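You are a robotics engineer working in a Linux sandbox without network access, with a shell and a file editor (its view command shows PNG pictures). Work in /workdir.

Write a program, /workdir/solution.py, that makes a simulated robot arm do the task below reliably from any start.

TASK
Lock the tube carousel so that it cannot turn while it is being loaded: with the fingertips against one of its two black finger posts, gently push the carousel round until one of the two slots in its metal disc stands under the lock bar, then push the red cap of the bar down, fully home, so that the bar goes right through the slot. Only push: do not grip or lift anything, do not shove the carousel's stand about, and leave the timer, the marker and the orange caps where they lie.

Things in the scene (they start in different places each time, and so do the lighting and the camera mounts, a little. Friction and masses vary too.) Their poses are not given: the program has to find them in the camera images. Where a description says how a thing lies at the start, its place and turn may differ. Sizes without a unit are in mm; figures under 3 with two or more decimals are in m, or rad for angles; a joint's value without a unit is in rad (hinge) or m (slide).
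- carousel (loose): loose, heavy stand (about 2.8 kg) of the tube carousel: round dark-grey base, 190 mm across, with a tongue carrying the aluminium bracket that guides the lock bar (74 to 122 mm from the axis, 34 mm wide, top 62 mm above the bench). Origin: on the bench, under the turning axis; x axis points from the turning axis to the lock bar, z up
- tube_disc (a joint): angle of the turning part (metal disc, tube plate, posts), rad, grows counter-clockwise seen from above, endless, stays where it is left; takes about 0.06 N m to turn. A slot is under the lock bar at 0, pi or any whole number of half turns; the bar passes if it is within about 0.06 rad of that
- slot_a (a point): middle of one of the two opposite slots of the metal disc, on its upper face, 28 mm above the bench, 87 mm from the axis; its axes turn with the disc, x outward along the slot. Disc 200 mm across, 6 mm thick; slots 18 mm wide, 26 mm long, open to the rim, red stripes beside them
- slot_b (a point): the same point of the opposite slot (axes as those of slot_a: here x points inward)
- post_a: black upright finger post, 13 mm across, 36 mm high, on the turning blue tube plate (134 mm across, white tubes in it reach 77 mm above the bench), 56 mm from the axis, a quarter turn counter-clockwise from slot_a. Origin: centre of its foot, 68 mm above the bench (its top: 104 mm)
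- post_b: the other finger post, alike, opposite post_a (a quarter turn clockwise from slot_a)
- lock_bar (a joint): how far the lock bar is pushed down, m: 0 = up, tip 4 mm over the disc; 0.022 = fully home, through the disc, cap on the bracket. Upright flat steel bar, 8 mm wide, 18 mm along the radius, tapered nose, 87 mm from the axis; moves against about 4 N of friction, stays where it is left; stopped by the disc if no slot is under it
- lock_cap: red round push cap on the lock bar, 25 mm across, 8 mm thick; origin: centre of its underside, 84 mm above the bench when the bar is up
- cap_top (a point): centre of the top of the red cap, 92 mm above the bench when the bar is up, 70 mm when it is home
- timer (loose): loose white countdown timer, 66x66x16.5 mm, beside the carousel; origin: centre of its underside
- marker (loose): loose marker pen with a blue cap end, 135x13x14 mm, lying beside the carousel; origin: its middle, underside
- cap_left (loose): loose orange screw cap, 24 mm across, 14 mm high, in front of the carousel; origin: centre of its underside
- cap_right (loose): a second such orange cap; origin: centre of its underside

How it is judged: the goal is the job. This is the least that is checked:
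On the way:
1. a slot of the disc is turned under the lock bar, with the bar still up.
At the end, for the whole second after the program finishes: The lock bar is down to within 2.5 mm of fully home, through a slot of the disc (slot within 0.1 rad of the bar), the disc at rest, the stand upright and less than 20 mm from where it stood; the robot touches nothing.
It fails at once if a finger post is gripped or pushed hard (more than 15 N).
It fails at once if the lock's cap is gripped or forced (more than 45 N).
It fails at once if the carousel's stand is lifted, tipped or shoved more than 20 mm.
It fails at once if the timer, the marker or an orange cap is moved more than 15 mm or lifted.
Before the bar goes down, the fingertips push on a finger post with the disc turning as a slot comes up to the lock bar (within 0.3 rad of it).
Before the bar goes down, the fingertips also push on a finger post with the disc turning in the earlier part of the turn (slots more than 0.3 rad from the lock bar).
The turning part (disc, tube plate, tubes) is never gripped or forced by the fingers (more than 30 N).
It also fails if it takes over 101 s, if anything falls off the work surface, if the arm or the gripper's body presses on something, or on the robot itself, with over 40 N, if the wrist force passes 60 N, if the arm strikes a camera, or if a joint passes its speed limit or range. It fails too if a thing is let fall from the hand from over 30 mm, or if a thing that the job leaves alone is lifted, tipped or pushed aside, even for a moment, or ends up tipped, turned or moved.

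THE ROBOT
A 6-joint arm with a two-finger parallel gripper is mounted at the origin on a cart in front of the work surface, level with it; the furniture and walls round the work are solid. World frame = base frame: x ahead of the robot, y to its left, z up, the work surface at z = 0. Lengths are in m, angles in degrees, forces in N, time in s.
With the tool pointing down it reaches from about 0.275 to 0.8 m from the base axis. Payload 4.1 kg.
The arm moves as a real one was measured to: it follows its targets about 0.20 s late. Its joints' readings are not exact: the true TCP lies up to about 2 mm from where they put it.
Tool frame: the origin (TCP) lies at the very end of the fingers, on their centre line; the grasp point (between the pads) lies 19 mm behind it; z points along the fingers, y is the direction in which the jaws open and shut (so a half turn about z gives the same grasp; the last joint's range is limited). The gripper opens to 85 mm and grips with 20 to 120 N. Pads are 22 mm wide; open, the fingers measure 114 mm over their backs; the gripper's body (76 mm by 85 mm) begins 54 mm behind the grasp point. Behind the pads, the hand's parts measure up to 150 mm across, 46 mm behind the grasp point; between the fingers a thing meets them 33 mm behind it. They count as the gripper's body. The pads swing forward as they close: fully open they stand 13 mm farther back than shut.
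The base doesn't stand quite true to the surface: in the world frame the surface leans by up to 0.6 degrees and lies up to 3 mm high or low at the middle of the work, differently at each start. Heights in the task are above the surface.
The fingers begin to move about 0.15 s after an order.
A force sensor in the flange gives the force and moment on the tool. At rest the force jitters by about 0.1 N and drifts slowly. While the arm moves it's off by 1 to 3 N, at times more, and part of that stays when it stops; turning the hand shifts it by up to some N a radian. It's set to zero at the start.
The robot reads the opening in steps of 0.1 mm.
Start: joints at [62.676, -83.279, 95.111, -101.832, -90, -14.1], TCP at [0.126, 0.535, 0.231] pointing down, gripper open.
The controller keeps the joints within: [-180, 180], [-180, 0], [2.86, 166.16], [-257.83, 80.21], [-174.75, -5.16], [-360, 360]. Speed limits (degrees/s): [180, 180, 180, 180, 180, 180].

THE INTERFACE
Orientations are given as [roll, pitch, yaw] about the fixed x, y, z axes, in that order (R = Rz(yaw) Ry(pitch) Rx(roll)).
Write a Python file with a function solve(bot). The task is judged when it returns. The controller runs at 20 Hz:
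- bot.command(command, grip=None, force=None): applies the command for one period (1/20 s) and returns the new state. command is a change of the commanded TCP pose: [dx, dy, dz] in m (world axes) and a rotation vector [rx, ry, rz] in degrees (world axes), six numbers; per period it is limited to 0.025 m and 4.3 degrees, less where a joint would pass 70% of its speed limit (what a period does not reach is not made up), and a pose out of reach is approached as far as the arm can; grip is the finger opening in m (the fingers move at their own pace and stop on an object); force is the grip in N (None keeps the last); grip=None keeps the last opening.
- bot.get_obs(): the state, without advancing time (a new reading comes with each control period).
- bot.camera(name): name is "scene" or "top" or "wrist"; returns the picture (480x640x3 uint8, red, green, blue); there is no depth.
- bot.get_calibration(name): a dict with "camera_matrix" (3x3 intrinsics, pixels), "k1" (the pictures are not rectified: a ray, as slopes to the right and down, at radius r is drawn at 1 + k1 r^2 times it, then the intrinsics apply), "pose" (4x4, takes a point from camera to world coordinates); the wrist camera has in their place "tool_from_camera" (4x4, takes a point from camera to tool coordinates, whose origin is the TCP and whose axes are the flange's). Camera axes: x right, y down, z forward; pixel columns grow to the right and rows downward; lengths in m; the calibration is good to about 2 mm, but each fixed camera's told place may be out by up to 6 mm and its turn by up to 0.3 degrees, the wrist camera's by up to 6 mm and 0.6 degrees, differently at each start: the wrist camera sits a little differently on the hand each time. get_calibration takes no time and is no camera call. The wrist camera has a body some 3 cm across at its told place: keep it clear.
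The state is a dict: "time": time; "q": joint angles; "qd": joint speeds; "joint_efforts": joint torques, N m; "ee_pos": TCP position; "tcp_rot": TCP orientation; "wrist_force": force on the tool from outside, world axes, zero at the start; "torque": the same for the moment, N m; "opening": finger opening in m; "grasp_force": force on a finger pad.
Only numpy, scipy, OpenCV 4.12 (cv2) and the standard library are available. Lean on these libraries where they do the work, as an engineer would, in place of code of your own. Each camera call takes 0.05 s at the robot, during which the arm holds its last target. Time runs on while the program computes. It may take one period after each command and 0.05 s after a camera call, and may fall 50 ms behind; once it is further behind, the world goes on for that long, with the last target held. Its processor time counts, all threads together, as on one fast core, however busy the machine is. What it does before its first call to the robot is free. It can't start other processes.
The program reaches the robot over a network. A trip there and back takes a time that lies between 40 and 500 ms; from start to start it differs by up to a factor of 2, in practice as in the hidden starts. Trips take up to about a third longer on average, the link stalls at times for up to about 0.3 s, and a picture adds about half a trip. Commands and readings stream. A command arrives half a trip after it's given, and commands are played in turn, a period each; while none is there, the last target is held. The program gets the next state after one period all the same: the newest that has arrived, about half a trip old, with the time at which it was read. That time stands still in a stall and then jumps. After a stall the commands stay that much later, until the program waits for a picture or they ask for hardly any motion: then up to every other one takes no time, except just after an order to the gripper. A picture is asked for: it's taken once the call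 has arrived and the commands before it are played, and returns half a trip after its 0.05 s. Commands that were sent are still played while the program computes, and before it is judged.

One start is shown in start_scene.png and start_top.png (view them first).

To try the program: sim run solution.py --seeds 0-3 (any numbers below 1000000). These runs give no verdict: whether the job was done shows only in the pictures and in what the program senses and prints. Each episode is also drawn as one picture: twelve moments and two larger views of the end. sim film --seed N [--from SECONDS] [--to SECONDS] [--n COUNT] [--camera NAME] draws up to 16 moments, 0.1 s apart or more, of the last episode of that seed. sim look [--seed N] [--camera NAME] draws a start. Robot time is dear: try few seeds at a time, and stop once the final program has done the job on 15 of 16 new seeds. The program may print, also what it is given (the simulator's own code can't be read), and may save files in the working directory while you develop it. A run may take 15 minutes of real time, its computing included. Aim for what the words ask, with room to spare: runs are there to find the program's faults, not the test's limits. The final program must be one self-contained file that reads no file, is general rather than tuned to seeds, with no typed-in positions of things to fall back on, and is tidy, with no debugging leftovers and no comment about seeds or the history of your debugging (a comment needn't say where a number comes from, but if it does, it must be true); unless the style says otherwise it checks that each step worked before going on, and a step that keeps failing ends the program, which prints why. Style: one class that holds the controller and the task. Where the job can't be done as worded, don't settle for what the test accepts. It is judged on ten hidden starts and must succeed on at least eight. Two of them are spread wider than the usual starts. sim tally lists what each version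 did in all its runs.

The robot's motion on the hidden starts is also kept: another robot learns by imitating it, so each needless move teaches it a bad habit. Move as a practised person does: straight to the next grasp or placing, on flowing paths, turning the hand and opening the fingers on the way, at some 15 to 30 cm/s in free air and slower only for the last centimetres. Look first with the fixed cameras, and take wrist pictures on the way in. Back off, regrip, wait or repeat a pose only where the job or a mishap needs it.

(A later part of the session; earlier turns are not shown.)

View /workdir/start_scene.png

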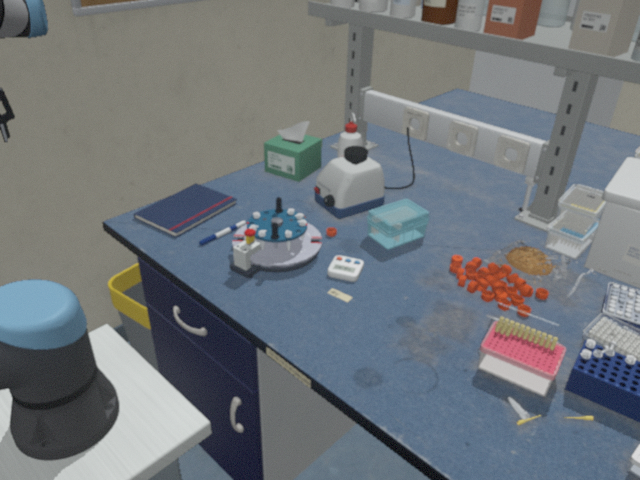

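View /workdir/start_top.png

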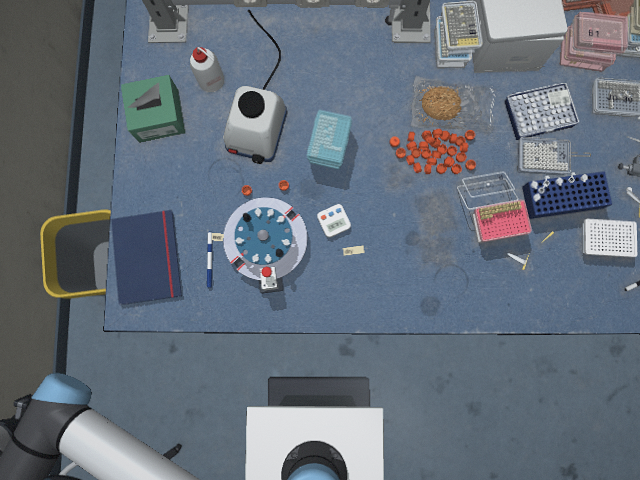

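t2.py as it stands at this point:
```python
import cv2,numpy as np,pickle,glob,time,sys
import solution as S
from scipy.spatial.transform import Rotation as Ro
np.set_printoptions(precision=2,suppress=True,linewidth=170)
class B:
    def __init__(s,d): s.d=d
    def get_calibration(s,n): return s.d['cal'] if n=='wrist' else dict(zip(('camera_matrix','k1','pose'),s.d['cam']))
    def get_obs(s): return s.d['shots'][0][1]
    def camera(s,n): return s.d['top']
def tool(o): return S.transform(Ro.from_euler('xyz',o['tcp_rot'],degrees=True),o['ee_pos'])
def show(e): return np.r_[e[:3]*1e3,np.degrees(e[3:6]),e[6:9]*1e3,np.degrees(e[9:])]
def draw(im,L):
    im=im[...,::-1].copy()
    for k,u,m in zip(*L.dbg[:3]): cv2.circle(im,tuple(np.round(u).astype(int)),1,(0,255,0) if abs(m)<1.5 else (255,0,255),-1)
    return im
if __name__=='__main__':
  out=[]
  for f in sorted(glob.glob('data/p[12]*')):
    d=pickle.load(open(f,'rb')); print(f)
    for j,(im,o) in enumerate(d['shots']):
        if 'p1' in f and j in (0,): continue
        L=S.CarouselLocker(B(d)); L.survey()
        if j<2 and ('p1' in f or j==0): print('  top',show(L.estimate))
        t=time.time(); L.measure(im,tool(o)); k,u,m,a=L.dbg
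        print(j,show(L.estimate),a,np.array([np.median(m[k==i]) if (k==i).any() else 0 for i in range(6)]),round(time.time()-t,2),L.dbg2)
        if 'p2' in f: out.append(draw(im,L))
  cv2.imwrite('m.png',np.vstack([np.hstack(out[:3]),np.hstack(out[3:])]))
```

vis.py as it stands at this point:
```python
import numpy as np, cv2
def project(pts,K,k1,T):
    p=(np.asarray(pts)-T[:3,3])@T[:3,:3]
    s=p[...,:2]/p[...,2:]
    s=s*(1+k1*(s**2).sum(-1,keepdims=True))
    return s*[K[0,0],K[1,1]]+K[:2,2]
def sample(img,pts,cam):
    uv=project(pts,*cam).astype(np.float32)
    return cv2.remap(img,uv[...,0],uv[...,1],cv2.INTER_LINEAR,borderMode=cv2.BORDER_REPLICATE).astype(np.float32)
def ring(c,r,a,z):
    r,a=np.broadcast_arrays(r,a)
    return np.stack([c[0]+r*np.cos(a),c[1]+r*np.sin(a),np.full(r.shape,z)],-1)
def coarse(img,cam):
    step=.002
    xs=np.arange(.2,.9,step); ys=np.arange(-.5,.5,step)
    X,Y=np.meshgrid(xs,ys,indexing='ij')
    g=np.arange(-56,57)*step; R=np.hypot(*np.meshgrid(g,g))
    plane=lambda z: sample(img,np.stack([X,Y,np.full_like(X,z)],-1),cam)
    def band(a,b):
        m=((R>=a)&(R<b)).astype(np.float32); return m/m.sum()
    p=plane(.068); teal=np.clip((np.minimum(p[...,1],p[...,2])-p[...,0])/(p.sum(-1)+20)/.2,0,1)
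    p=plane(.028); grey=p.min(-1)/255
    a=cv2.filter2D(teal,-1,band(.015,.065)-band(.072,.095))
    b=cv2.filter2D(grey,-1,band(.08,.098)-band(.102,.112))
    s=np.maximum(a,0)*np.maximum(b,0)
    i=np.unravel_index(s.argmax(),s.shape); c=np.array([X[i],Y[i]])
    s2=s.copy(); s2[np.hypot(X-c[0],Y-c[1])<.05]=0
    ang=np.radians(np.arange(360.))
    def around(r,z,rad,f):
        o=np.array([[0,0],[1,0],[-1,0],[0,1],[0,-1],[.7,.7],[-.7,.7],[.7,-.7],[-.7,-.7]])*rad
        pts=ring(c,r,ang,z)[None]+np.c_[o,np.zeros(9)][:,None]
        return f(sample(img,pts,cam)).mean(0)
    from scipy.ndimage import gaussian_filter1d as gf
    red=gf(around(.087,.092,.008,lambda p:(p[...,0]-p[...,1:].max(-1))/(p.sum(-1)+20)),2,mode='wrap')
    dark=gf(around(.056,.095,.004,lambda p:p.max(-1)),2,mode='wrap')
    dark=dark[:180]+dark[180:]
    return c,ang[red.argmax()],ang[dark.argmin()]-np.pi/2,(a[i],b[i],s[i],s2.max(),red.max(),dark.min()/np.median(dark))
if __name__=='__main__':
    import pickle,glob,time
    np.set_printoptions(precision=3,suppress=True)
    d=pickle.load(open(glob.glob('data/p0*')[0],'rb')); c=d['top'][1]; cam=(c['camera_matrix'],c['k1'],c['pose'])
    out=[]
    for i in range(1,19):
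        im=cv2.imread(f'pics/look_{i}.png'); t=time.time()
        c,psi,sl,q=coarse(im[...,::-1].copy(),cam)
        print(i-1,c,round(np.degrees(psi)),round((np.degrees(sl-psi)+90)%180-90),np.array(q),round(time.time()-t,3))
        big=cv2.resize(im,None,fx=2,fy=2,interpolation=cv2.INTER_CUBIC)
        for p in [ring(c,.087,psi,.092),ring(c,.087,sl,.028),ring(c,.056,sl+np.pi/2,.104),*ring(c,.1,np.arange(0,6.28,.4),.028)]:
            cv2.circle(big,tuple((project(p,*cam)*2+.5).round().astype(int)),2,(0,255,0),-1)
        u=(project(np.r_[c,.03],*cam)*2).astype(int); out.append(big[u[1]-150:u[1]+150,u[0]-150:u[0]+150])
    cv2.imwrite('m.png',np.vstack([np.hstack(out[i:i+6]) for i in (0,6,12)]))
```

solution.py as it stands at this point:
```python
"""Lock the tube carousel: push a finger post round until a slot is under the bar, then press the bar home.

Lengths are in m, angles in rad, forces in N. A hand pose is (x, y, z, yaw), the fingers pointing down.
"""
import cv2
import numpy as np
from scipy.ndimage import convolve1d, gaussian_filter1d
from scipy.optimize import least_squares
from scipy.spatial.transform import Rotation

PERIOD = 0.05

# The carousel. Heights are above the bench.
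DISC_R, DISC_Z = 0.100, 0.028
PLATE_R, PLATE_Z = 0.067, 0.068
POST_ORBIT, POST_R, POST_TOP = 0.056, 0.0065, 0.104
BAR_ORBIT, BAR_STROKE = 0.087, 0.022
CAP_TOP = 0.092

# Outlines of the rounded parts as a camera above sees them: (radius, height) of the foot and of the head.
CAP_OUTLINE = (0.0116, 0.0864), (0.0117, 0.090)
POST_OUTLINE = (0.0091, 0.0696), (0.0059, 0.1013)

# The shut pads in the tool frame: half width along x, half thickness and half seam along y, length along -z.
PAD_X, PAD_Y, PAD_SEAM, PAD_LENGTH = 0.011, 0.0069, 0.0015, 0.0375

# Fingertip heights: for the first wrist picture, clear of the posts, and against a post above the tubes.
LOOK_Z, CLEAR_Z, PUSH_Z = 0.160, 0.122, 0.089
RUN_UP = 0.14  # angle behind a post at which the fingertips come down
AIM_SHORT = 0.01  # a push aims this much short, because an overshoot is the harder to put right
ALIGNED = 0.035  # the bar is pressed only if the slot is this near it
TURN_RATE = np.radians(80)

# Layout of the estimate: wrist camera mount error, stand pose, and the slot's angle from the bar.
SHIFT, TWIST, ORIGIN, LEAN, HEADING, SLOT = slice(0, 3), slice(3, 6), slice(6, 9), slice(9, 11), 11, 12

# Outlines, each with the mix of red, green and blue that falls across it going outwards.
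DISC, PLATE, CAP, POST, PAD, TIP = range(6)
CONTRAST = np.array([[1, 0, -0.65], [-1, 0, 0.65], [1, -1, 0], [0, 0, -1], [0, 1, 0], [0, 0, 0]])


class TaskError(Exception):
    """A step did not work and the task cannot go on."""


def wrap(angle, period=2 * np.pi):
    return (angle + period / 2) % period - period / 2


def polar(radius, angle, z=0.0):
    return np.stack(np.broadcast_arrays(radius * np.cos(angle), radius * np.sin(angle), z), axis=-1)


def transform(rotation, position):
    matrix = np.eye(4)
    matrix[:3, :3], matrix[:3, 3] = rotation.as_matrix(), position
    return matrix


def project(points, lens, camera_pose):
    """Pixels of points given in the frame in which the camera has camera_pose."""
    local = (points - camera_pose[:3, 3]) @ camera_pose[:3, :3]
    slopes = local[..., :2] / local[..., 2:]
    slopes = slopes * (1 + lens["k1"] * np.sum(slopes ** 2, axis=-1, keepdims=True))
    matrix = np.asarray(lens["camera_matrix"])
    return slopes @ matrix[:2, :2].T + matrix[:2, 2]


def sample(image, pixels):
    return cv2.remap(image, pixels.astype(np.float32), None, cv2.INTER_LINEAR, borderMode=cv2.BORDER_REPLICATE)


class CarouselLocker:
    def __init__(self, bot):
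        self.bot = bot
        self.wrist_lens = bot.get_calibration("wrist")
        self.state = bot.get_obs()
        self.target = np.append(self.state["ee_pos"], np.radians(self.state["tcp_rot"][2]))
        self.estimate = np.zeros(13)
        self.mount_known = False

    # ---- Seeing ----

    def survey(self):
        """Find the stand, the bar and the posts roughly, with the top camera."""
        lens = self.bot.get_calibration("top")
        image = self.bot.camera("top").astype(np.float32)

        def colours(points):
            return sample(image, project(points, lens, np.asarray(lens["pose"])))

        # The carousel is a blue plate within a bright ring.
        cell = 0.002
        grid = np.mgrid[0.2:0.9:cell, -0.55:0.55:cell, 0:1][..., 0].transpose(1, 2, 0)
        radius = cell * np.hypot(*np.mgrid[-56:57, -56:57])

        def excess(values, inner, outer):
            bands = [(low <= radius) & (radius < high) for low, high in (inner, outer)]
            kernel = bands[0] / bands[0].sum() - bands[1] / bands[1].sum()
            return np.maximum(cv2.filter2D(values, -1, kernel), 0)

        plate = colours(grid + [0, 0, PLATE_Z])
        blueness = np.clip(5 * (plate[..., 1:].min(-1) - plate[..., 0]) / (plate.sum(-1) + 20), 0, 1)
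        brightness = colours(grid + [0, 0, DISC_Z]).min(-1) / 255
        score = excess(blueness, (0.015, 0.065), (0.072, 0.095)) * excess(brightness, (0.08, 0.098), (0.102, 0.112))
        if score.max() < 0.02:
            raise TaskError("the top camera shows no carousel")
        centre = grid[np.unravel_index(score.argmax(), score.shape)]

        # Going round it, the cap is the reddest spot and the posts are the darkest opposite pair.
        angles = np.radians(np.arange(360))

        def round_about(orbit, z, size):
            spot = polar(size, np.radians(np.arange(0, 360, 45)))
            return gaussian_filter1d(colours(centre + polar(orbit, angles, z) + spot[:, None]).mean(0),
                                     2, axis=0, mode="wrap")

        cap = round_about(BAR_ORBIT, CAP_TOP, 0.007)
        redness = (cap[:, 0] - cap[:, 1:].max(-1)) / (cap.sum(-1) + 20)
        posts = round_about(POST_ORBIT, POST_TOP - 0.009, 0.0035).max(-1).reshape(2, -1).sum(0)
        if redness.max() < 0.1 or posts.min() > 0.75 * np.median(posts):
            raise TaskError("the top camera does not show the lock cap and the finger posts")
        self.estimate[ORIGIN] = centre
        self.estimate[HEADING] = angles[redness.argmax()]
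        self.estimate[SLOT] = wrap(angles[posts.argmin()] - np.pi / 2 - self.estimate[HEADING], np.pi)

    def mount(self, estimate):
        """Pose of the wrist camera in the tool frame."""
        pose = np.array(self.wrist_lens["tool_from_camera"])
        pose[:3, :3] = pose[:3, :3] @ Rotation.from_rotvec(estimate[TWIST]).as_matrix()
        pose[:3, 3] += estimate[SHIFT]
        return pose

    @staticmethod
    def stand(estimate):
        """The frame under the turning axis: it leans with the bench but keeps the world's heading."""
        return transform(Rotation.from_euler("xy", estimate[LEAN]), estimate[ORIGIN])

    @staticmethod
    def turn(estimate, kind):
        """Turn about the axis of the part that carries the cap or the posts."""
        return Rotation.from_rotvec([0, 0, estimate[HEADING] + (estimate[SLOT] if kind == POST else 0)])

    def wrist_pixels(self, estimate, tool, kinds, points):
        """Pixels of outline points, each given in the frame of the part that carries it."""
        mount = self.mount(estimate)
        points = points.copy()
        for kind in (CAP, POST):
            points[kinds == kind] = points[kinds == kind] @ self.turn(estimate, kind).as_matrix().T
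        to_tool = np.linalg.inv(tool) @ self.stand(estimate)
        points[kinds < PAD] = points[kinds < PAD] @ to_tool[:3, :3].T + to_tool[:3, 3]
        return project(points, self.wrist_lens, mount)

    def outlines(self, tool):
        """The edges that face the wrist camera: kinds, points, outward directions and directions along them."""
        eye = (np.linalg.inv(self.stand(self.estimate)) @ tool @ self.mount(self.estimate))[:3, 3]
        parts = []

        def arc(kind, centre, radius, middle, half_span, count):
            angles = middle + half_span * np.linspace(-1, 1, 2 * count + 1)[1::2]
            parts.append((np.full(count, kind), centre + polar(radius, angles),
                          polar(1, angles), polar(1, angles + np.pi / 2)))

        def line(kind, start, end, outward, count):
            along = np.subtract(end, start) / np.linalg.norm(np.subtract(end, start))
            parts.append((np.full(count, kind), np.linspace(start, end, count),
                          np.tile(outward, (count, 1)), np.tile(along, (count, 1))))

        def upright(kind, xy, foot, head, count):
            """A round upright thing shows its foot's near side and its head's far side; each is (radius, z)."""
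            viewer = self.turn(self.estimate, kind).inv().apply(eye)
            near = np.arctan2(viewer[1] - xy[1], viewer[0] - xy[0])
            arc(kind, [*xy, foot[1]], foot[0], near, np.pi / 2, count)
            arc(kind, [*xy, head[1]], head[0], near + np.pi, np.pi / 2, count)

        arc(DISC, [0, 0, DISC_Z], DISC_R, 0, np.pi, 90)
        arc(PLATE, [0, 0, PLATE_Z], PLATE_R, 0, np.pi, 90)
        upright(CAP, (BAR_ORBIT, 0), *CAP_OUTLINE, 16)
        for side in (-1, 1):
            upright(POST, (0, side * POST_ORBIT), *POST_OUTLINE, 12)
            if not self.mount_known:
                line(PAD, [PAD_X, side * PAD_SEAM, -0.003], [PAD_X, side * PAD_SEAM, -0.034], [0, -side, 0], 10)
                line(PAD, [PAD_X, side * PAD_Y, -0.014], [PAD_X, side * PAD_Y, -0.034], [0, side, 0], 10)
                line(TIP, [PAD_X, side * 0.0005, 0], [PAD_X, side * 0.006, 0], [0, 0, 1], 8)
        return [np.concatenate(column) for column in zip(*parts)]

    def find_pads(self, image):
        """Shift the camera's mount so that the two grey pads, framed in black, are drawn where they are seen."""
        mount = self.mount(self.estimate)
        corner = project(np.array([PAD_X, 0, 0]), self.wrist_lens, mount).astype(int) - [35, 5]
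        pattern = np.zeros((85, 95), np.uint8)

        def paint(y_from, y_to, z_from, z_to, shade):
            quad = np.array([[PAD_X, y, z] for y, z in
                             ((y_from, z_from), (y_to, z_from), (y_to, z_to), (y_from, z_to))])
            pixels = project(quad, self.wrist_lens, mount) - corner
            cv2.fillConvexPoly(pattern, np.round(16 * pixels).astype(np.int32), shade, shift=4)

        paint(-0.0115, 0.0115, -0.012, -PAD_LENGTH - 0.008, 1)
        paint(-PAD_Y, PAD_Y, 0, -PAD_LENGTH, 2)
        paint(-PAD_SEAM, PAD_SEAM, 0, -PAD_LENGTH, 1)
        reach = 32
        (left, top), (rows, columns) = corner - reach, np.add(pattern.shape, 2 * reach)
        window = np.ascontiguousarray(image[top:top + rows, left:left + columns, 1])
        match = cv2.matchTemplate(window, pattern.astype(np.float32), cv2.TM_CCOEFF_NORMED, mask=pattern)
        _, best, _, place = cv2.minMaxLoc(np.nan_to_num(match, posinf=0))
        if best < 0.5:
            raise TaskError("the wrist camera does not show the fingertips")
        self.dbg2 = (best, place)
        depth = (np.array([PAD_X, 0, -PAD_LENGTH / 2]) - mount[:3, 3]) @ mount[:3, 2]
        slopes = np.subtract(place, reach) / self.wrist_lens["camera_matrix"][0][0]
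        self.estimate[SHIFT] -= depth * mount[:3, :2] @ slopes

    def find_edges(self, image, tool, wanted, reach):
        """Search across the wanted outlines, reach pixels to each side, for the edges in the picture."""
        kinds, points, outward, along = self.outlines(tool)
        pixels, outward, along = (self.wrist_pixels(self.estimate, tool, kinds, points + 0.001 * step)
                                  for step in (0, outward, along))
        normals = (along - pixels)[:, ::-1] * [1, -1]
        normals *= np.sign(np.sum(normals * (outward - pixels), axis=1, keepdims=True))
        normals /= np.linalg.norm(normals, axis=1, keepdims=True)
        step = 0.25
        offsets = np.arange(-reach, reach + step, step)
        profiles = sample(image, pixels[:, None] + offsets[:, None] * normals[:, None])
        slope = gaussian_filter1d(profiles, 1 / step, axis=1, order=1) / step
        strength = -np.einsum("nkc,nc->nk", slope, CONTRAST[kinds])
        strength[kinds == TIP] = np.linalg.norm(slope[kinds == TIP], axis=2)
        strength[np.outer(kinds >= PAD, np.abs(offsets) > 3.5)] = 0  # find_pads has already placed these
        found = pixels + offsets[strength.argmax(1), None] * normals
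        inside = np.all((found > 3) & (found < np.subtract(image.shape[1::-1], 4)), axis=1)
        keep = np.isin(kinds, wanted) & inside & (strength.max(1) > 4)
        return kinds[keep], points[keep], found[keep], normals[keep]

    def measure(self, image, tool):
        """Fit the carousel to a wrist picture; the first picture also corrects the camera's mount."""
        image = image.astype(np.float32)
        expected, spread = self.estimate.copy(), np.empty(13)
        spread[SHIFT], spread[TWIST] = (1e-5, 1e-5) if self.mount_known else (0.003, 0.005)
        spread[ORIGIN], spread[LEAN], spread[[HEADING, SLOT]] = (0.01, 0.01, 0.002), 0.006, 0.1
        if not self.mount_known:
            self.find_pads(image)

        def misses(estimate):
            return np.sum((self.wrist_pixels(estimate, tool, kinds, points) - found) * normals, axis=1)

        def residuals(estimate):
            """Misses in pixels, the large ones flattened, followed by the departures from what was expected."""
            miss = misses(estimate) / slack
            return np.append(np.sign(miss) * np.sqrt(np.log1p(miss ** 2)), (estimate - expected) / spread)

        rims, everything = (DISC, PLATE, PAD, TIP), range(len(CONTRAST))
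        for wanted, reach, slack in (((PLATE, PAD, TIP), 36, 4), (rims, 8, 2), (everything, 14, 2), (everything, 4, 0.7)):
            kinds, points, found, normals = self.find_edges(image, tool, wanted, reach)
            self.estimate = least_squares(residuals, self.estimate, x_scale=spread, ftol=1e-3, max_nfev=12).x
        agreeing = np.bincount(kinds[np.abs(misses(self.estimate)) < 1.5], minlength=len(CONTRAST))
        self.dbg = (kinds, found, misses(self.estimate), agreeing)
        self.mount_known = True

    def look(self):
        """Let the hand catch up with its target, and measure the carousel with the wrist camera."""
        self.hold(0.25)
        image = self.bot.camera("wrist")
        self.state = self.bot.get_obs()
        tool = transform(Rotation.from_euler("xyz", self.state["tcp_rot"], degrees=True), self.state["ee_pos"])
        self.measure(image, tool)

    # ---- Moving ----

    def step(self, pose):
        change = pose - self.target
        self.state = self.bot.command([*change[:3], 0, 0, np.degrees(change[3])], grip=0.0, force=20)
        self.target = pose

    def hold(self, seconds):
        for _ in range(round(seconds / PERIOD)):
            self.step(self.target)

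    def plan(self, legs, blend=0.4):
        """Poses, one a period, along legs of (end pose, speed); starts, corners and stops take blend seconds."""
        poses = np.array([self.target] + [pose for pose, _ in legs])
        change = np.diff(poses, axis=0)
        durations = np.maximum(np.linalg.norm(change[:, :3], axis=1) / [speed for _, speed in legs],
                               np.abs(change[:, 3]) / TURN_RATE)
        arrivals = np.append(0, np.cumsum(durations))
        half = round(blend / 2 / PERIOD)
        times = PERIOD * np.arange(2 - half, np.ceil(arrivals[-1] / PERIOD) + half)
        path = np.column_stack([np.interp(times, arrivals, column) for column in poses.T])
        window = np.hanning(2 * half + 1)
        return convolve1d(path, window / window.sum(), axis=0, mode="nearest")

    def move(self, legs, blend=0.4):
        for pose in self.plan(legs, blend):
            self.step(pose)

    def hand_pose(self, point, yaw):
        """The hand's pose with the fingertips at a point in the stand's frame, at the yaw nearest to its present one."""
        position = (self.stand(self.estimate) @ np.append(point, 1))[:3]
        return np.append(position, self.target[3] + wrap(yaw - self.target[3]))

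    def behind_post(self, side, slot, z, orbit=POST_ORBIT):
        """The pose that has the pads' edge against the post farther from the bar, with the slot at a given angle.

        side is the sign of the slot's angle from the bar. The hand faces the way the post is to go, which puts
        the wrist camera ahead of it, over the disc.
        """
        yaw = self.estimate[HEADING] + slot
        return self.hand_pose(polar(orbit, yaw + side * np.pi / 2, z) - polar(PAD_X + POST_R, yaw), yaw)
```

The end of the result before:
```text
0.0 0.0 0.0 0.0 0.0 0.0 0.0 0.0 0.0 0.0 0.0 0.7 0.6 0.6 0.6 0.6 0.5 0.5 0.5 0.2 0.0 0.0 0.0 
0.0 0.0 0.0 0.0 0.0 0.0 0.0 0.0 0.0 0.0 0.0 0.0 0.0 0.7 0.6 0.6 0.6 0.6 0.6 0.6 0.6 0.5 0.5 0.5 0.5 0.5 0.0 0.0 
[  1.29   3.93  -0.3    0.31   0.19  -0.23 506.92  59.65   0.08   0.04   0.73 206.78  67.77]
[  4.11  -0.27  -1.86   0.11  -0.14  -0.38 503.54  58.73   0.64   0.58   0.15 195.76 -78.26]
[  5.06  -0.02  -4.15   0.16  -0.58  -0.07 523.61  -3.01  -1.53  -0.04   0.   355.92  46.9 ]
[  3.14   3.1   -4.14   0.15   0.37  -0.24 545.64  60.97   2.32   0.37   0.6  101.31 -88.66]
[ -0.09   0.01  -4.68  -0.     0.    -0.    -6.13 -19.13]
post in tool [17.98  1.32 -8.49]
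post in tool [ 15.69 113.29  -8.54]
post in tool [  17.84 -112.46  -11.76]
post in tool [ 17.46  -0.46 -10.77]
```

```bash
cd /workdir; cat > solution.py <<'E'
"""Lock the tube carousel: push a finger post round until a slot is under the bar, then press the bar home.

Lengths are in m, angles in rad, forces in N. A hand pose is (x, y, z, yaw), the fingers pointing down.
"""
import cv2
import numpy as np
from scipy.ndimage import convolve1d, gaussian_filter1d
from scipy.optimize import least_squares
from scipy.spatial.transform import Rotation

# The carousel. Heights are above the bench; an orbit is a distance from the turning axis.
DISC_R, DISC_Z = 0.100, 0.028
PLATE_R, PLATE_Z = 0.067, 0.068
POST_ORBIT, POST_R, POST_TOP = 0.056, 0.0065, 0.104
BAR_ORBIT, BAR_STROKE, CAP_TOP = 0.087, 0.022, 0.092

# The rounded parts as a camera above sees them: (radius, height) of the foot's outline and of the head's.
CAP_OUTLINE = (0.0116, 0.0864), (0.0117, 0.090)
POST_OUTLINE = (0.0091, 0.0696), (0.0059, 0.1013)

# The side of the shut pads as the wrist camera sees it, in the tool frame: a grey face split by a dark seam.
PAD_X, PAD_Y, SEAM_Y, PAD_TIP_Z, PAD_ROOT_Z = 0.011, 0.0068, 0.0015, -0.0047, -0.0385

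# Layout of the estimate: the wrist camera's mount error, the stand's pose, and the slot's angle from the bar.
SHIFT, TWIST, ORIGIN, LEAN, HEADING, SLOT = slice(0, 3), slice(3, 6), slice(6, 9), slice(9, 11), 11, 12

# Kinds of outline; for each, the mix of red, green and blue that falls across it going outwards (the pads' tip
# stands against any colour) and the number of its points that a good fit must explain.
DISC, PLATE, CAP, POST, PAD, TIP = KINDS = range(6)
CONTRAST = np.array([[1, 0, -0.65], [-1, 0, 0.65], [1, -1, 0], [0, 0, -1], [0, 1, 0], [0, 0, 0]])
POINTS_NEEDED = np.array([20, 20, 12, 16, 0, 0])

# Fingertip heights: for a view of the whole carousel, clear of the posts, and against a post above the tubes.
LOOK_Z, CLEAR_Z, PUSH_Z = 0.160, 0.122, 0.090
LOOK_ORBIT = 0.040
RUN_UP = 0.14  # angle behind a post at which the fingertips come down
AIM_SHORT = 0.008  # a push aims this much short, because an overshoot is the harder to put right
ALIGNED = 0.035  # the bar is pressed only if a slot is this near it
PRELOAD = 0.0013  # the hand aims this far past the bar's stop, to feel it

PERIOD = 0.05
TURN_RATE = np.radians(80)
TRAVEL_SPEED, NEAR_SPEED, PUSH_SPEED, TOUCH_SPEED = 0.28, 0.13, 0.06, 0.02
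LINK_PATIENCE = 2.0  # seconds within which a command shows in the readings

PAD_TOUCH, POST_PAD_LIMIT, CAP_PAD_LIMIT = 0.6, 4.0, 14.0  # on one pad, which bears about half of a push
STOP_RISE = 1.5  # rise of the pad force, over that of the sliding bar, which tells of the stop
ATTEMPTS = 3


class TaskError(Exception):
    """A step did not work and the task cannot go on."""


def wrap(angle, period=2 * np.pi):
    return (angle + period / 2) % period - period / 2


def polar(radius, angle, z=0.0):
    return np.stack(np.broadcast_arrays(radius * np.cos(angle), radius * np.sin(angle), z), axis=-1)


def transform(rotation, position):
    matrix = np.eye(4)
    matrix[:3, :3], matrix[:3, 3] = rotation.as_matrix(), position
    return matrix


def project(points, lens, camera_pose):
    """Pixels of points given in the frame in which the camera has camera_pose."""
    local = (points - camera_pose[:3, 3]) @ camera_pose[:3, :3]
    slopes = local[..., :2] / local[..., 2:]
    slopes = slopes * (1 + lens["k1"] * np.sum(slopes ** 2, axis=-1, keepdims=True))
    matrix = np.asarray(lens["camera_matrix"])
    return slopes @ matrix[:2, :2].T + matrix[:2, 2]


def sample(image, pixels):
    return cv2.remap(image, pixels.astype(np.float32), None, cv2.INTER_LINEAR, borderMode=cv2.BORDER_REPLICATE)


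class CarouselLocker:
    def __init__(self, bot):
        self.bot = bot
        self.wrist_lens = bot.get_calibration("wrist")
        self.state = bot.get_obs()
        self.target = np.append(self.state["ee_pos"], np.radians(self.state["tcp_rot"][2]))
        self.grip_order = {"grip": 0.0, "force": 20}  # goes out with the first step: the fingers shut on the way
        self.estimate = np.zeros(13)
        self.mount_known = False

    # ---- The task ----

    def run(self):
        try:
            self.survey()
            self.turn_disc()
            self.press_bar()
            print("locked: the bar is home through a slot")
        except TaskError as error:
            print(f"stopped: {error}")
            self.withdraw()

    def turn_disc(self):
        """Bring the nearer slot under the bar, and see that it is there."""
        for _ in range(ATTEMPTS):
            self.withdraw()
            self.move([(self.overview_pose(), TRAVEL_SPEED)], blend=0.8)
            if not self.look(overview=True):
                raise TaskError("the wrist camera does not show the carousel and the shut fingertips")
            seen = abs(self.estimate[SLOT]) <= ALIGNED or self.push_post()
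            if seen and abs(self.estimate[SLOT]) <= ALIGNED:
                return
        raise TaskError("no slot could be brought under the bar")

    def push_post(self):
        """Come down behind a post and push it round. Tells whether the outcome could be measured."""
        side = np.sign(self.estimate[SLOT])
        start = self.behind_post(PUSH_Z)
        legs = [(self.behind_post(CLEAR_Z), NEAR_SPEED), (start, NEAR_SPEED)]
        run_up = RUN_UP
        for _ in range(ATTEMPTS):
            swings = np.linspace(0, run_up + side * self.estimate[SLOT] - AIM_SHORT, 60)[1:]
            legs += [(self.swung(start, -side * swing), TOUCH_SPEED if swing < RUN_UP + 0.03 else PUSH_SPEED)
                     for swing in swings]
            if self.move(legs, until=lambda: self.state["grasp_force"] > POST_PAD_LIMIT):
                raise TaskError("the carousel resists the push")
            self.estimate[SLOT] = side * AIM_SHORT
            if not self.look(overview=False):
                return False
            if not ALIGNED < side * self.estimate[SLOT] < RUN_UP:
                break
            start, legs, run_up = self.target, [], 0  # a little short, and the pads are still on the post
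        return True

    def press_bar(self):
        """Feel the top of the cap, press one stroke down from there, feel the stop and let go."""
        def over_cap(z):
            return self.hand_pose(polar(BAR_ORBIT, self.estimate[HEADING], z), self.estimate[HEADING])

        cap = over_cap(CAP_TOP)
        last_free = np.inf

        def touching():
            nonlocal last_free
            position = self.state["ee_pos"]
            if self.state["grasp_force"] > PAD_TOUCH and np.linalg.norm(position[:2] - cap[:2]) < 0.01:
                return True
            last_free = position[2]
            return False

        def forced():
            return self.state["grasp_force"] > CAP_PAD_LIMIT

        legs = [(self.lifted_pose(), NEAR_SPEED), (over_cap(CLEAR_Z), 0.2), (over_cap(CAP_TOP + 0.009), NEAR_SPEED),
                (over_cap(CAP_TOP - BAR_STROKE + 0.005), TOUCH_SPEED)]
        if not (self.move(legs, until=touching) or self.wait(LINK_PATIENCE, until=touching)):
            raise TaskError("the fingertips did not meet the cap")

        # The cap's top lies between the last free reading and this one; a stall can put those far apart.
        top = max((last_free + self.state["ee_pos"][2]) / 2, last_free - 0.0007)
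        sliding = []

        def stopped():
            force = self.state["grasp_force"]
            if self.state["ee_pos"][2] > top - BAR_STROKE + 0.0025:
                sliding.append(force)
                return forced()
            return force > np.median(sliding or [force]) + STOP_RISE

        for extra in np.arange(0, 0.008, 0.001):
            home = np.array([*self.target[:2], top - BAR_STROKE - PRELOAD - extra, self.target[3]])
            if self.move([(home, TOUCH_SPEED)], blend=0.1, until=stopped) or self.wait(LINK_PATIENCE, until=stopped):
                break
        else:
            raise TaskError("the bar did not come to its stop")
        travel = top - self.state["ee_pos"][2]
        if travel < BAR_STROKE - 0.0025:
            raise TaskError(f"the bar stuck after {1000 * travel:.0f} mm")

        self.move([(over_cap(CLEAR_Z), NEAR_SPEED)])
        if not self.wait(LINK_PATIENCE, until=lambda: self.state["ee_pos"][2] > top):
            raise TaskError("the hand did not come off the cap")

    # ---- Hand poses ----

    def hand_pose(self, point, yaw):
        """The pose with the fingertips at a point in the stand's frame, turned the short way to a yaw."""
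        position = (self.stand(self.estimate) @ np.append(point, 1))[:3]
        # Near a half turn, going the way the arm swings keeps the last joint well within its range.
        arm_swing = np.arctan2(position[1], position[0]) - np.arctan2(self.target[1], self.target[0])
        near = self.target[3] + arm_swing / 2
        return np.append(position, near + wrap(yaw - near))

    def behind_post(self, z, orbit=POST_ORBIT):
        """The pose a run-up behind the post that is farther from the bar, the side of the pads facing it.

        This puts the wrist camera ahead of the fingers, over the disc.
        """
        side = np.copysign(1, self.estimate[SLOT])
        yaw = self.estimate[HEADING] + self.estimate[SLOT] + side * RUN_UP
        return self.hand_pose(polar(orbit, yaw + side * np.pi / 2, z) - polar(PAD_X + POST_R, yaw), yaw)

    def overview_pose(self):
        return self.behind_post(LOOK_Z, LOOK_ORBIT)

    def swung(self, pose, angle):
        """A pose carried round the turning axis."""
        axis = (self.stand(self.estimate) @ [0, 0, PUSH_Z, 1])[:3]
        return np.append(axis + Rotation.from_rotvec([0, 0, angle]).apply(pose[:3] - axis), pose[3] + angle)

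    def lifted_pose(self):
        """The pose clear above the posts, a little back from where the pads are."""
        rise = max(self.estimate[ORIGIN][2] + CLEAR_Z - self.target[2], 0)
        return self.target + np.append(polar(-0.005, self.target[3], rise), 0)

    # ---- Moving ----

    def step(self, pose):
        change = pose - self.target
        self.state = self.bot.command([*change[:3], 0, 0, np.degrees(change[3])], **self.grip_order)
        self.target, self.grip_order = pose, {}

    def follow(self, poses, until):
        """Step through poses, one a period. Tells whether until() came true, which ends it early."""
        for pose in poses:
            self.step(pose)
            if until is not None and until():
                return True
        return False

    def wait(self, seconds, until=None):
        return self.follow([self.target] * round(seconds / PERIOD), until)

    def move(self, legs, blend=0.4, until=None):
        """Go along legs of (end pose, speed); the start, the corners and the stop are spread over blend seconds."""
        poses = np.array([self.target] + [pose for pose, _ in legs])
        change = np.diff(poses, axis=0)
        durations = np.maximum(np.linalg.norm(change[:, :3], axis=1) / [speed for _, speed in legs],
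                               np.abs(change[:, 3]) / TURN_RATE)
        arrivals = np.append(0, np.cumsum(durations))
        half = round(blend / 2 / PERIOD)
        times = PERIOD * np.arange(1 - half, np.ceil(arrivals[-1] / PERIOD) + half)
        path = np.column_stack([np.interp(times, arrivals, column) for column in poses.T])
        window = np.hanning(2 * half + 1)
        return self.follow(convolve1d(path, window / window.sum(), axis=0, mode="nearest")[1:], until)

    def withdraw(self):
        """Lift the fingers out of the carousel, if they are in it."""
        lifted = self.lifted_pose()
        if lifted[2] > self.target[2]:
            self.move([(lifted, NEAR_SPEED)])

    # ---- Seeing ----

    def survey(self):
        """Find the stand, the bar and the posts roughly, with the top camera."""
        lens = self.bot.get_calibration("top")
        pose = np.asarray(lens["pose"])
        for _ in range(ATTEMPTS):
            image = self.bot.camera("top").astype(np.float32)
            if all(find(image, lens, pose) for find in (self.find_stand, self.find_cap, self.find_posts)):
                return
        raise TaskError("the top camera does not show the carousel with its lock cap and finger posts")

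    def look(self, overview):
        """Let the hand settle and measure the carousel with the wrist camera. Tells whether that worked."""
        before = self.estimate.copy()
        for _ in range(ATTEMPTS):
            self.wait(0.3)
            image = self.bot.camera("wrist").astype(np.float32)
            self.state = self.bot.get_obs()
            settled = np.linalg.norm(self.state["ee_pos"] - self.target[:3]) < 0.001 and self.state["opening"] < 0.001
            tool = transform(Rotation.from_euler("xyz", self.state["tcp_rot"], degrees=True), self.state["ee_pos"])
            if settled and self.measure(image, tool, overview):
                self.mount_known = True
                return True
            self.estimate = before.copy()
        return False

    def find_stand(self, image, lens, camera_pose):
        """Search the bench for a blue plate within a bright ring."""
        cell = 0.002
        grid = np.mgrid[0.2:0.9:cell, -0.55:0.55:cell, 0:1][..., 0].transpose(1, 2, 0)
        radius = cell * np.hypot(*np.mgrid[-56:57, -56:57])

        def excess(values, *radii):
            inner, outer = ((low <= radius) & (radius < high) for low, high in radii)
            return np.maximum(cv2.filter2D(values, -1, inner / inner.sum() - outer / outer.sum()), 0)

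        plate, disc = (sample(image, project(grid + [0, 0, z], lens, camera_pose)) for z in (PLATE_Z, DISC_Z))
        blueness = np.clip(5 * (plate[..., 1:].min(-1) - plate[..., 0]) / (plate.sum(-1) + 20), 0, 1)
        score = (excess(blueness, (0.015, 0.065), (0.072, 0.095))
                 * excess(disc.min(-1) / 255, (0.080, 0.098), (0.102, 0.112)))
        self.estimate[ORIGIN] = grid[np.unravel_index(score.argmax(), score.shape)]
        return score.max() > 0.02

    def orbit_colours(self, image, lens, camera_pose, orbit, z, size):
        """Mean colours of a spot carried round the turning axis, one for each degree."""
        spots = polar(orbit, np.radians(np.arange(360)), z) + polar(size, np.radians(np.arange(0, 360, 45)))[:, None]
        colours = sample(image, project(self.estimate[ORIGIN] + spots, lens, camera_pose)).mean(0)
        return gaussian_filter1d(colours, 2, axis=0, mode="wrap")

    def find_cap(self, image, lens, camera_pose):
        """The cap is the reddest spot on its orbit."""
        colours = self.orbit_colours(image, lens, camera_pose, BAR_ORBIT, CAP_TOP, 0.007)
        redness = (colours[:, 0] - colours[:, 1:].max(-1)) / (colours.sum(-1) + 20)
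        self.estimate[HEADING] = np.radians(redness.argmax())
        return redness.max() > 0.1

    def find_posts(self, image, lens, camera_pose):
        """The posts are the darkest opposite pair of spots on their orbit; the slots lie square to them."""
        colours = self.orbit_colours(image, lens, camera_pose, POST_ORBIT, POST_TOP - 0.009, 0.0035)
        pairs = colours.max(-1).reshape(2, -1).sum(0)
        slot = np.radians(pairs.argmin()) - np.pi / 2 - self.estimate[HEADING]
        # With both slots about as far from the bar, stay with the one chosen before.
        preferred = 0.1 * self.estimate[SLOT]
        self.estimate[SLOT] = preferred + wrap(slot - preferred, np.pi)
        return pairs.min() < 0.75 * np.median(pairs)

    def find_pads(self, image):
        """Shift the camera's mount so that the two grey pads, framed in black, are drawn where they are seen."""
        mount = self.mount(self.estimate)
        corner = project(np.array([PAD_X, 0, PAD_TIP_Z]), self.wrist_lens, mount).astype(int) - [35, 5]
        pattern = np.zeros((85, 95), np.uint8)
        unknown, black, grey = range(3)
        for half_width, front, back, shade in ((0.0115, PAD_TIP_Z - 0.011, PAD_ROOT_Z - 0.008, black),
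                                               (PAD_Y, PAD_TIP_Z, PAD_ROOT_Z, grey),
                                               (SEAM_Y, PAD_TIP_Z, PAD_ROOT_Z, black)):
            quad = np.array([[PAD_X, -half_width, front], [PAD_X, half_width, front],
                             [PAD_X, half_width, back], [PAD_X, -half_width, back]])
            pixels = project(quad, self.wrist_lens, mount) - corner
            cv2.fillConvexPoly(pattern, np.round(16 * pixels).astype(np.int32), shade, shift=4)

        reach = 36
        (left, top), (rows, columns) = corner - reach, np.add(pattern.shape, 2 * reach)
        window = np.ascontiguousarray(image[top:top + rows, left:left + columns, 1])
        match = cv2.matchTemplate(window, pattern.astype(np.float32), cv2.TM_CCOEFF_NORMED,
                                  mask=(pattern != unknown).astype(np.uint8))
        _, best, _, place = cv2.minMaxLoc(np.nan_to_num(match, posinf=0))
        depth = ([PAD_X, 0, (PAD_TIP_Z + PAD_ROOT_Z) / 2] - mount[:3, 3]) @ mount[:3, 2]
        slopes = np.subtract(place, reach) / self.wrist_lens["camera_matrix"][0][0]
        self.estimate[SHIFT] -= depth * mount[:3, :2] @ slopes
        return best > 0.5

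    def measure(self, image, tool, overview):
        """Fit the estimate to a wrist picture, from coarse to fine. Tells whether the fit is good.

        The first picture also corrects the camera's mount, from where the pads are seen.
        """
        expected, spread = self.estimate.copy(), np.empty(13)
        spread[SHIFT], spread[TWIST] = (1e-5, 1e-5) if self.mount_known else (0.003, 0.005)
        spread[ORIGIN], spread[LEAN], spread[[HEADING, SLOT]] = (0.01, 0.01, 0.002), 0.006, 0.1

        def fit(wanted, reach, slack):
            """Returns how many points of each kind of outline the result explains."""
            kinds, points, found, normals = self.find_edges(image, tool, wanted, reach)

            def misses(estimate):
                return np.sum((self.wrist_pixels(estimate, tool, kinds, points) - found) * normals, axis=1)

            def residuals(estimate):
                """Misses, flattened beyond slack pixels, followed by the departures from what was expected."""
                miss = misses(estimate) / slack
                return np.append(np.sign(miss) * np.sqrt(np.log1p(miss ** 2)), (estimate - expected) / spread)

            self.estimate = least_squares(residuals, self.estimate, x_scale=spread, ftol=1e-3, max_nfev=12).x
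            return np.bincount(kinds[np.abs(misses(self.estimate)) < 1.5], minlength=len(KINDS))

        if not (self.mount_known or self.find_pads(image)):
            return False
        fit((PLATE, PAD, TIP), reach=36 if overview else 12, slack=4)
        fit((DISC, PLATE, PAD, TIP), reach=8, slack=2)
        if overview:
            if not self.find_posts(image, self.wrist_lens, tool @ self.mount(self.estimate)):
                return False
            expected[SLOT] = self.estimate[SLOT]
        fit(KINDS, reach=16, slack=2)
        fit(KINDS, reach=8, slack=1)
        return np.all(fit(KINDS, reach=4, slack=0.7) >= POINTS_NEEDED)

    def find_edges(self, image, tool, wanted, reach):
        """Search across the wanted outlines, reach pixels to each side, for their edges in the picture."""
        kinds, points, outward, along = self.outlines(tool)
        pixels, outward, along = (self.wrist_pixels(self.estimate, tool, kinds, points + 0.001 * direction)
                                  for direction in (0, outward, along))
        normals = (along - pixels)[:, ::-1] * [1, -1]
        normals *= np.sign(np.sum(normals * (outward - pixels), axis=1, keepdims=True))
        normals /= np.linalg.norm(normals, axis=1, keepdims=True)
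        spacing = 0.25
        offsets = np.arange(-reach, reach + spacing, spacing)
        profiles = sample(image, pixels[:, None] + offsets[:, None] * normals[:, None])
        slope = gaussian_filter1d(profiles, 1 / spacing, axis=1, order=1) / spacing
        strength = -np.einsum("nkc,nc->nk", slope, CONTRAST[kinds])
        strength[kinds == TIP] = np.linalg.norm(slope[kinds == TIP], axis=2)
        strength[np.outer(kinds >= PAD, np.abs(offsets) > 3.5)] = 0  # find_pads has already placed these
        found = pixels + offsets[strength.argmax(1), None] * normals
        inside = np.all((found > 3) & (found < np.subtract(image.shape[1::-1], 4)), axis=1)
        keep = np.isin(kinds, wanted) & inside & (strength.max(1) > 4)
        return kinds[keep], points[keep], found[keep], normals[keep]

    # ---- The model of what the wrist camera sees ----

    def mount(self, estimate):
        """Pose of the wrist camera in the tool frame."""
        pose = np.array(self.wrist_lens["tool_from_camera"])
        pose[:3, :3] = pose[:3, :3] @ Rotation.from_rotvec(estimate[TWIST]).as_matrix()
        pose[:3, 3] += estimate[SHIFT]
        return pose

    @staticmethod
    def stand(estimate):
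        """The frame under the turning axis: it leans with the bench but keeps the world's heading."""
        return transform(Rotation.from_euler("xy", estimate[LEAN]), estimate[ORIGIN])

    @staticmethod
    def turn(estimate, kind):
        """Turn, in the stand's frame, of the part that carries the cap or the posts."""
        return Rotation.from_rotvec([0, 0, estimate[HEADING] + (estimate[SLOT] if kind == POST else 0)])

    def wrist_pixels(self, estimate, tool, kinds, points):
        """Pixels of outline points, each given in the frame of the part that carries it."""
        points = points.copy()
        for kind in (CAP, POST):
            points[kinds == kind] = points[kinds == kind] @ self.turn(estimate, kind).as_matrix().T
        to_tool = np.linalg.inv(tool) @ self.stand(estimate)
        points[kinds < PAD] = points[kinds < PAD] @ to_tool[:3, :3].T + to_tool[:3, 3]
        return project(points, self.wrist_lens, self.mount(estimate))

    def outlines(self, tool):
        """Points on the outlines: their kinds, places, outward directions and directions along the outline."""
        eye = (np.linalg.inv(self.stand(self.estimate)) @ tool @ self.mount(self.estimate))[:3, 3]
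        parts = []

        def arc(kind, xy, radius, z, start, span, count):
            angles = start + span * (np.arange(count) + 0.5) / count
            parts.append((np.full(count, kind), [*xy, z] + polar(radius, angles),
                          polar(1, angles), polar(1, angles + np.pi / 2)))

        def upright(kind, xy, foot, head, count):
            """A round upright thing shows the near half of its foot and the far half of its head."""
            viewer = self.turn(self.estimate, kind).inv().apply(eye)
            near = np.arctan2(viewer[1] - xy[1], viewer[0] - xy[0])
            arc(kind, xy, *foot, near - np.pi / 2, np.pi, count)
            arc(kind, xy, *head, near + np.pi / 2, np.pi, count)

        def pad_line(kind, start_yz, end_yz, outward, count):
            points = np.linspace([PAD_X, *start_yz], [PAD_X, *end_yz], count)
            parts.append((np.full(count, kind), points, np.tile(outward, (count, 1)),
                          np.tile(np.cross([1, 0, 0], outward), (count, 1))))

        arc(DISC, (0, 0), DISC_R, DISC_Z, 0, 2 * np.pi, 90)
        arc(PLATE, (0, 0), PLATE_R, PLATE_Z, 0, 2 * np.pi, 90)
        upright(CAP, (BAR_ORBIT, 0), *CAP_OUTLINE, 16)
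        for side in (-1, 1):
            upright(POST, (0, side * POST_ORBIT), *POST_OUTLINE, 12)
            if not self.mount_known:
                seam, back, root = side * SEAM_Y, side * PAD_Y, PAD_ROOT_Z + 0.003
                pad_line(PAD, (seam, PAD_TIP_Z - 0.003), (seam, root), [0, -side, 0], 10)
                pad_line(PAD, (back, PAD_TIP_Z - 0.013), (back, root), [0, side, 0], 10)
                pad_line(TIP, (side * 0.0005, PAD_TIP_Z), (back - side * 0.001, PAD_TIP_Z), [0, 0, 1], 8)
        return [np.concatenate(column) for column in zip(*parts)]


def solve(bot):
    CarouselLocker(bot).run()
E
cat > dev2.txt <<'E'
class Dev(CarouselLocker):
    def measure(s,im,tool,ov):
        ok=super().measure(im,tool,ov)
        k,P,u,n=s.find_edges(im,tool,KINDS,4); m=np.sum((s.wrist_pixels(s.estimate,tool,k,P)-u)*n,1)
        print(round(s.state['time'],1),ok,show(s.estimate),np.bincount(k[abs(m)<1.5],minlength=6),'rest',round(1e3*np.linalg.norm(s.state['ee_pos']-s.target[:3]),2))
        return ok
def solve(bot):
    np.set_printoptions(precision=1,suppress=True,linewidth=170)
    R=Rec(bot); L=Dev(R); L.run()
    i=R.pics[-1][3]; O=[o for c,o in R.log]
    cap=(L.stand(L.estimate)@np.r_[polar(.087,L.estimate[11],.092),1])[:3]
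    P=[o for o in O[i:] if np.linalg.norm(o['ee_pos'][:2]-cap[:2])<.01 and o['grasp_force']>.6]
    if P: print('touch-pred %.1f travel %.1f cap pad max %.1f'%(1e3*(P[0]['ee_pos'][2]-cap[2]),1e3*(P[0]['ee_pos'][2]-min(o['ee_pos'][2] for o in P)),max(o['grasp_force'] for o in P)),end=' ')
    print('post pad max %.1f q6 %.0f..%.0f'%(max(o['grasp_force'] for o in O[:i+12]),min(o['q'][5] for o in O),max(o['q'][5] for o in O)))
    pickle.dump(dict(log=R.log,pics=R.pics,cal={n:bot.get_calibration(n) for n in ('top','wrist')},est=L.estimate),open(f'data/r_{int(L.estimate[6]*1000)}_{int(np.degrees(L.estimate[11]))}.pkl','wb'))
E
cat > t6.py <<'E'
from t2 import *
for f in sorted(glob.glob('data/p[12]*')):
    d=pickle.load(open(f,'rb')); print(f)
    sh=[d['shots'][i] for i in ((1,) if 'p1' in f else (0,1,2))]
    if 'p2' in f: e=pickle.load(open(f.replace('p2','e1'),'rb')); sh.append(e['pics'][1][1:3]); c=np.array([0.1258, 0.5354, 0.2313])+sum(c[:3] for c,o in e['log'][:e['pics'][1][3]]); print((c-e['pics'][1][2]['ee_pos'])*1e3)
    for im,o in sh:
        L=S.CarouselLocker(B(d)); L.survey(); t=time.time()
        print(L.measure(im.astype(np.float32),tool(o),True),show(L.estimate),round(time.time()-t,2))
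for i in range(1,19):
    d['top']=cv2.imread(f'pics/look_{i}.png')[...,::-1].copy(); L=S.CarouselLocker(B(d)); L.survey(); print(show(L.estimate)[[6,7,11,12]],end=' ')
E
python3 t6.py
```

```text
data/p1_504_207.pkl
False [  0.71   4.42   0.73   0.34   0.11  -0.02 506.38  59.57  -1.16  -0.01   0.64 206.62  67.62] 0.09
data/p1_508_196.pkl
False [  3.09   0.07   0.14   0.13  -0.02  -0.05 502.37  57.89  -1.4    0.34   0.22 196.63 -79.37] 0.08
data/p2_516_357.pkl
[-0.   -0.02 -0.02]
True [  5.1   -0.9   -3.57   0.09  -0.25  -0.2  524.18  -3.71  -1.93  -0.28  -0.18 356.2   46.83] 0.11
True [  3.87  -0.28  -1.95   0.13  -0.31  -0.12 522.36  -4.02  -3.45  -0.31   0.16 356.05  46.83] 0.09
True [  3.85  -0.24  -1.67   0.1   -0.31  -0.12 525.19  -3.32  -3.5    0.09  -0.21 356.32  46.68] 0.09
True [  5.14  -0.77  -3.5    0.08  -0.26  -0.05 524.23  -3.73  -1.83  -0.26  -0.2  356.09  46.78] 0.09
data/p2_546_100.pkl
[ 0.03 -0.04 -0.01]
True [  1.21   4.11  -0.78   0.24   0.26   0.02 544.47  60.41  -1.14   0.48   0.5  101.02 -88.58] 0.09
True [  1.94   4.12  -0.03  -0.13   0.27   0.06 546.62  58.88  -1.21   0.12   0.57 100.92 -88.57] 0.09
True [  0.96   4.53  -1.08   0.32   0.09   0.01 543.93  61.5   -1.34   0.45   0.32 100.78 -88.55] 0.08
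True [  0.98   4.22  -0.93   0.25   0.22  -0.04 544.51  60.17  -1.21   0.48   0.45 101.02 -88.57] 0.09
[502.  56. 237. -53.] [524.  54. 207.  67.] [508.  38. 195. -77.] [502.  64. 203.  41.] [456.  24. 329. -76.] [494. 144. 288.  34.] [566.  52.  10. -31.] [586. 178. 198.  66.] [496. 130. 283. -45.] [500.  32.  39. -63.] [546.  62. 100. -87.] [500. -26. 355.  47.] [508.  72. 120.  72.] [530.  86.  42.  37.] [506. -18.  53. -73.] [574.  68. 152. -80.] [508. -94. 297. -74.] [544. -20.  12.  55.]
```

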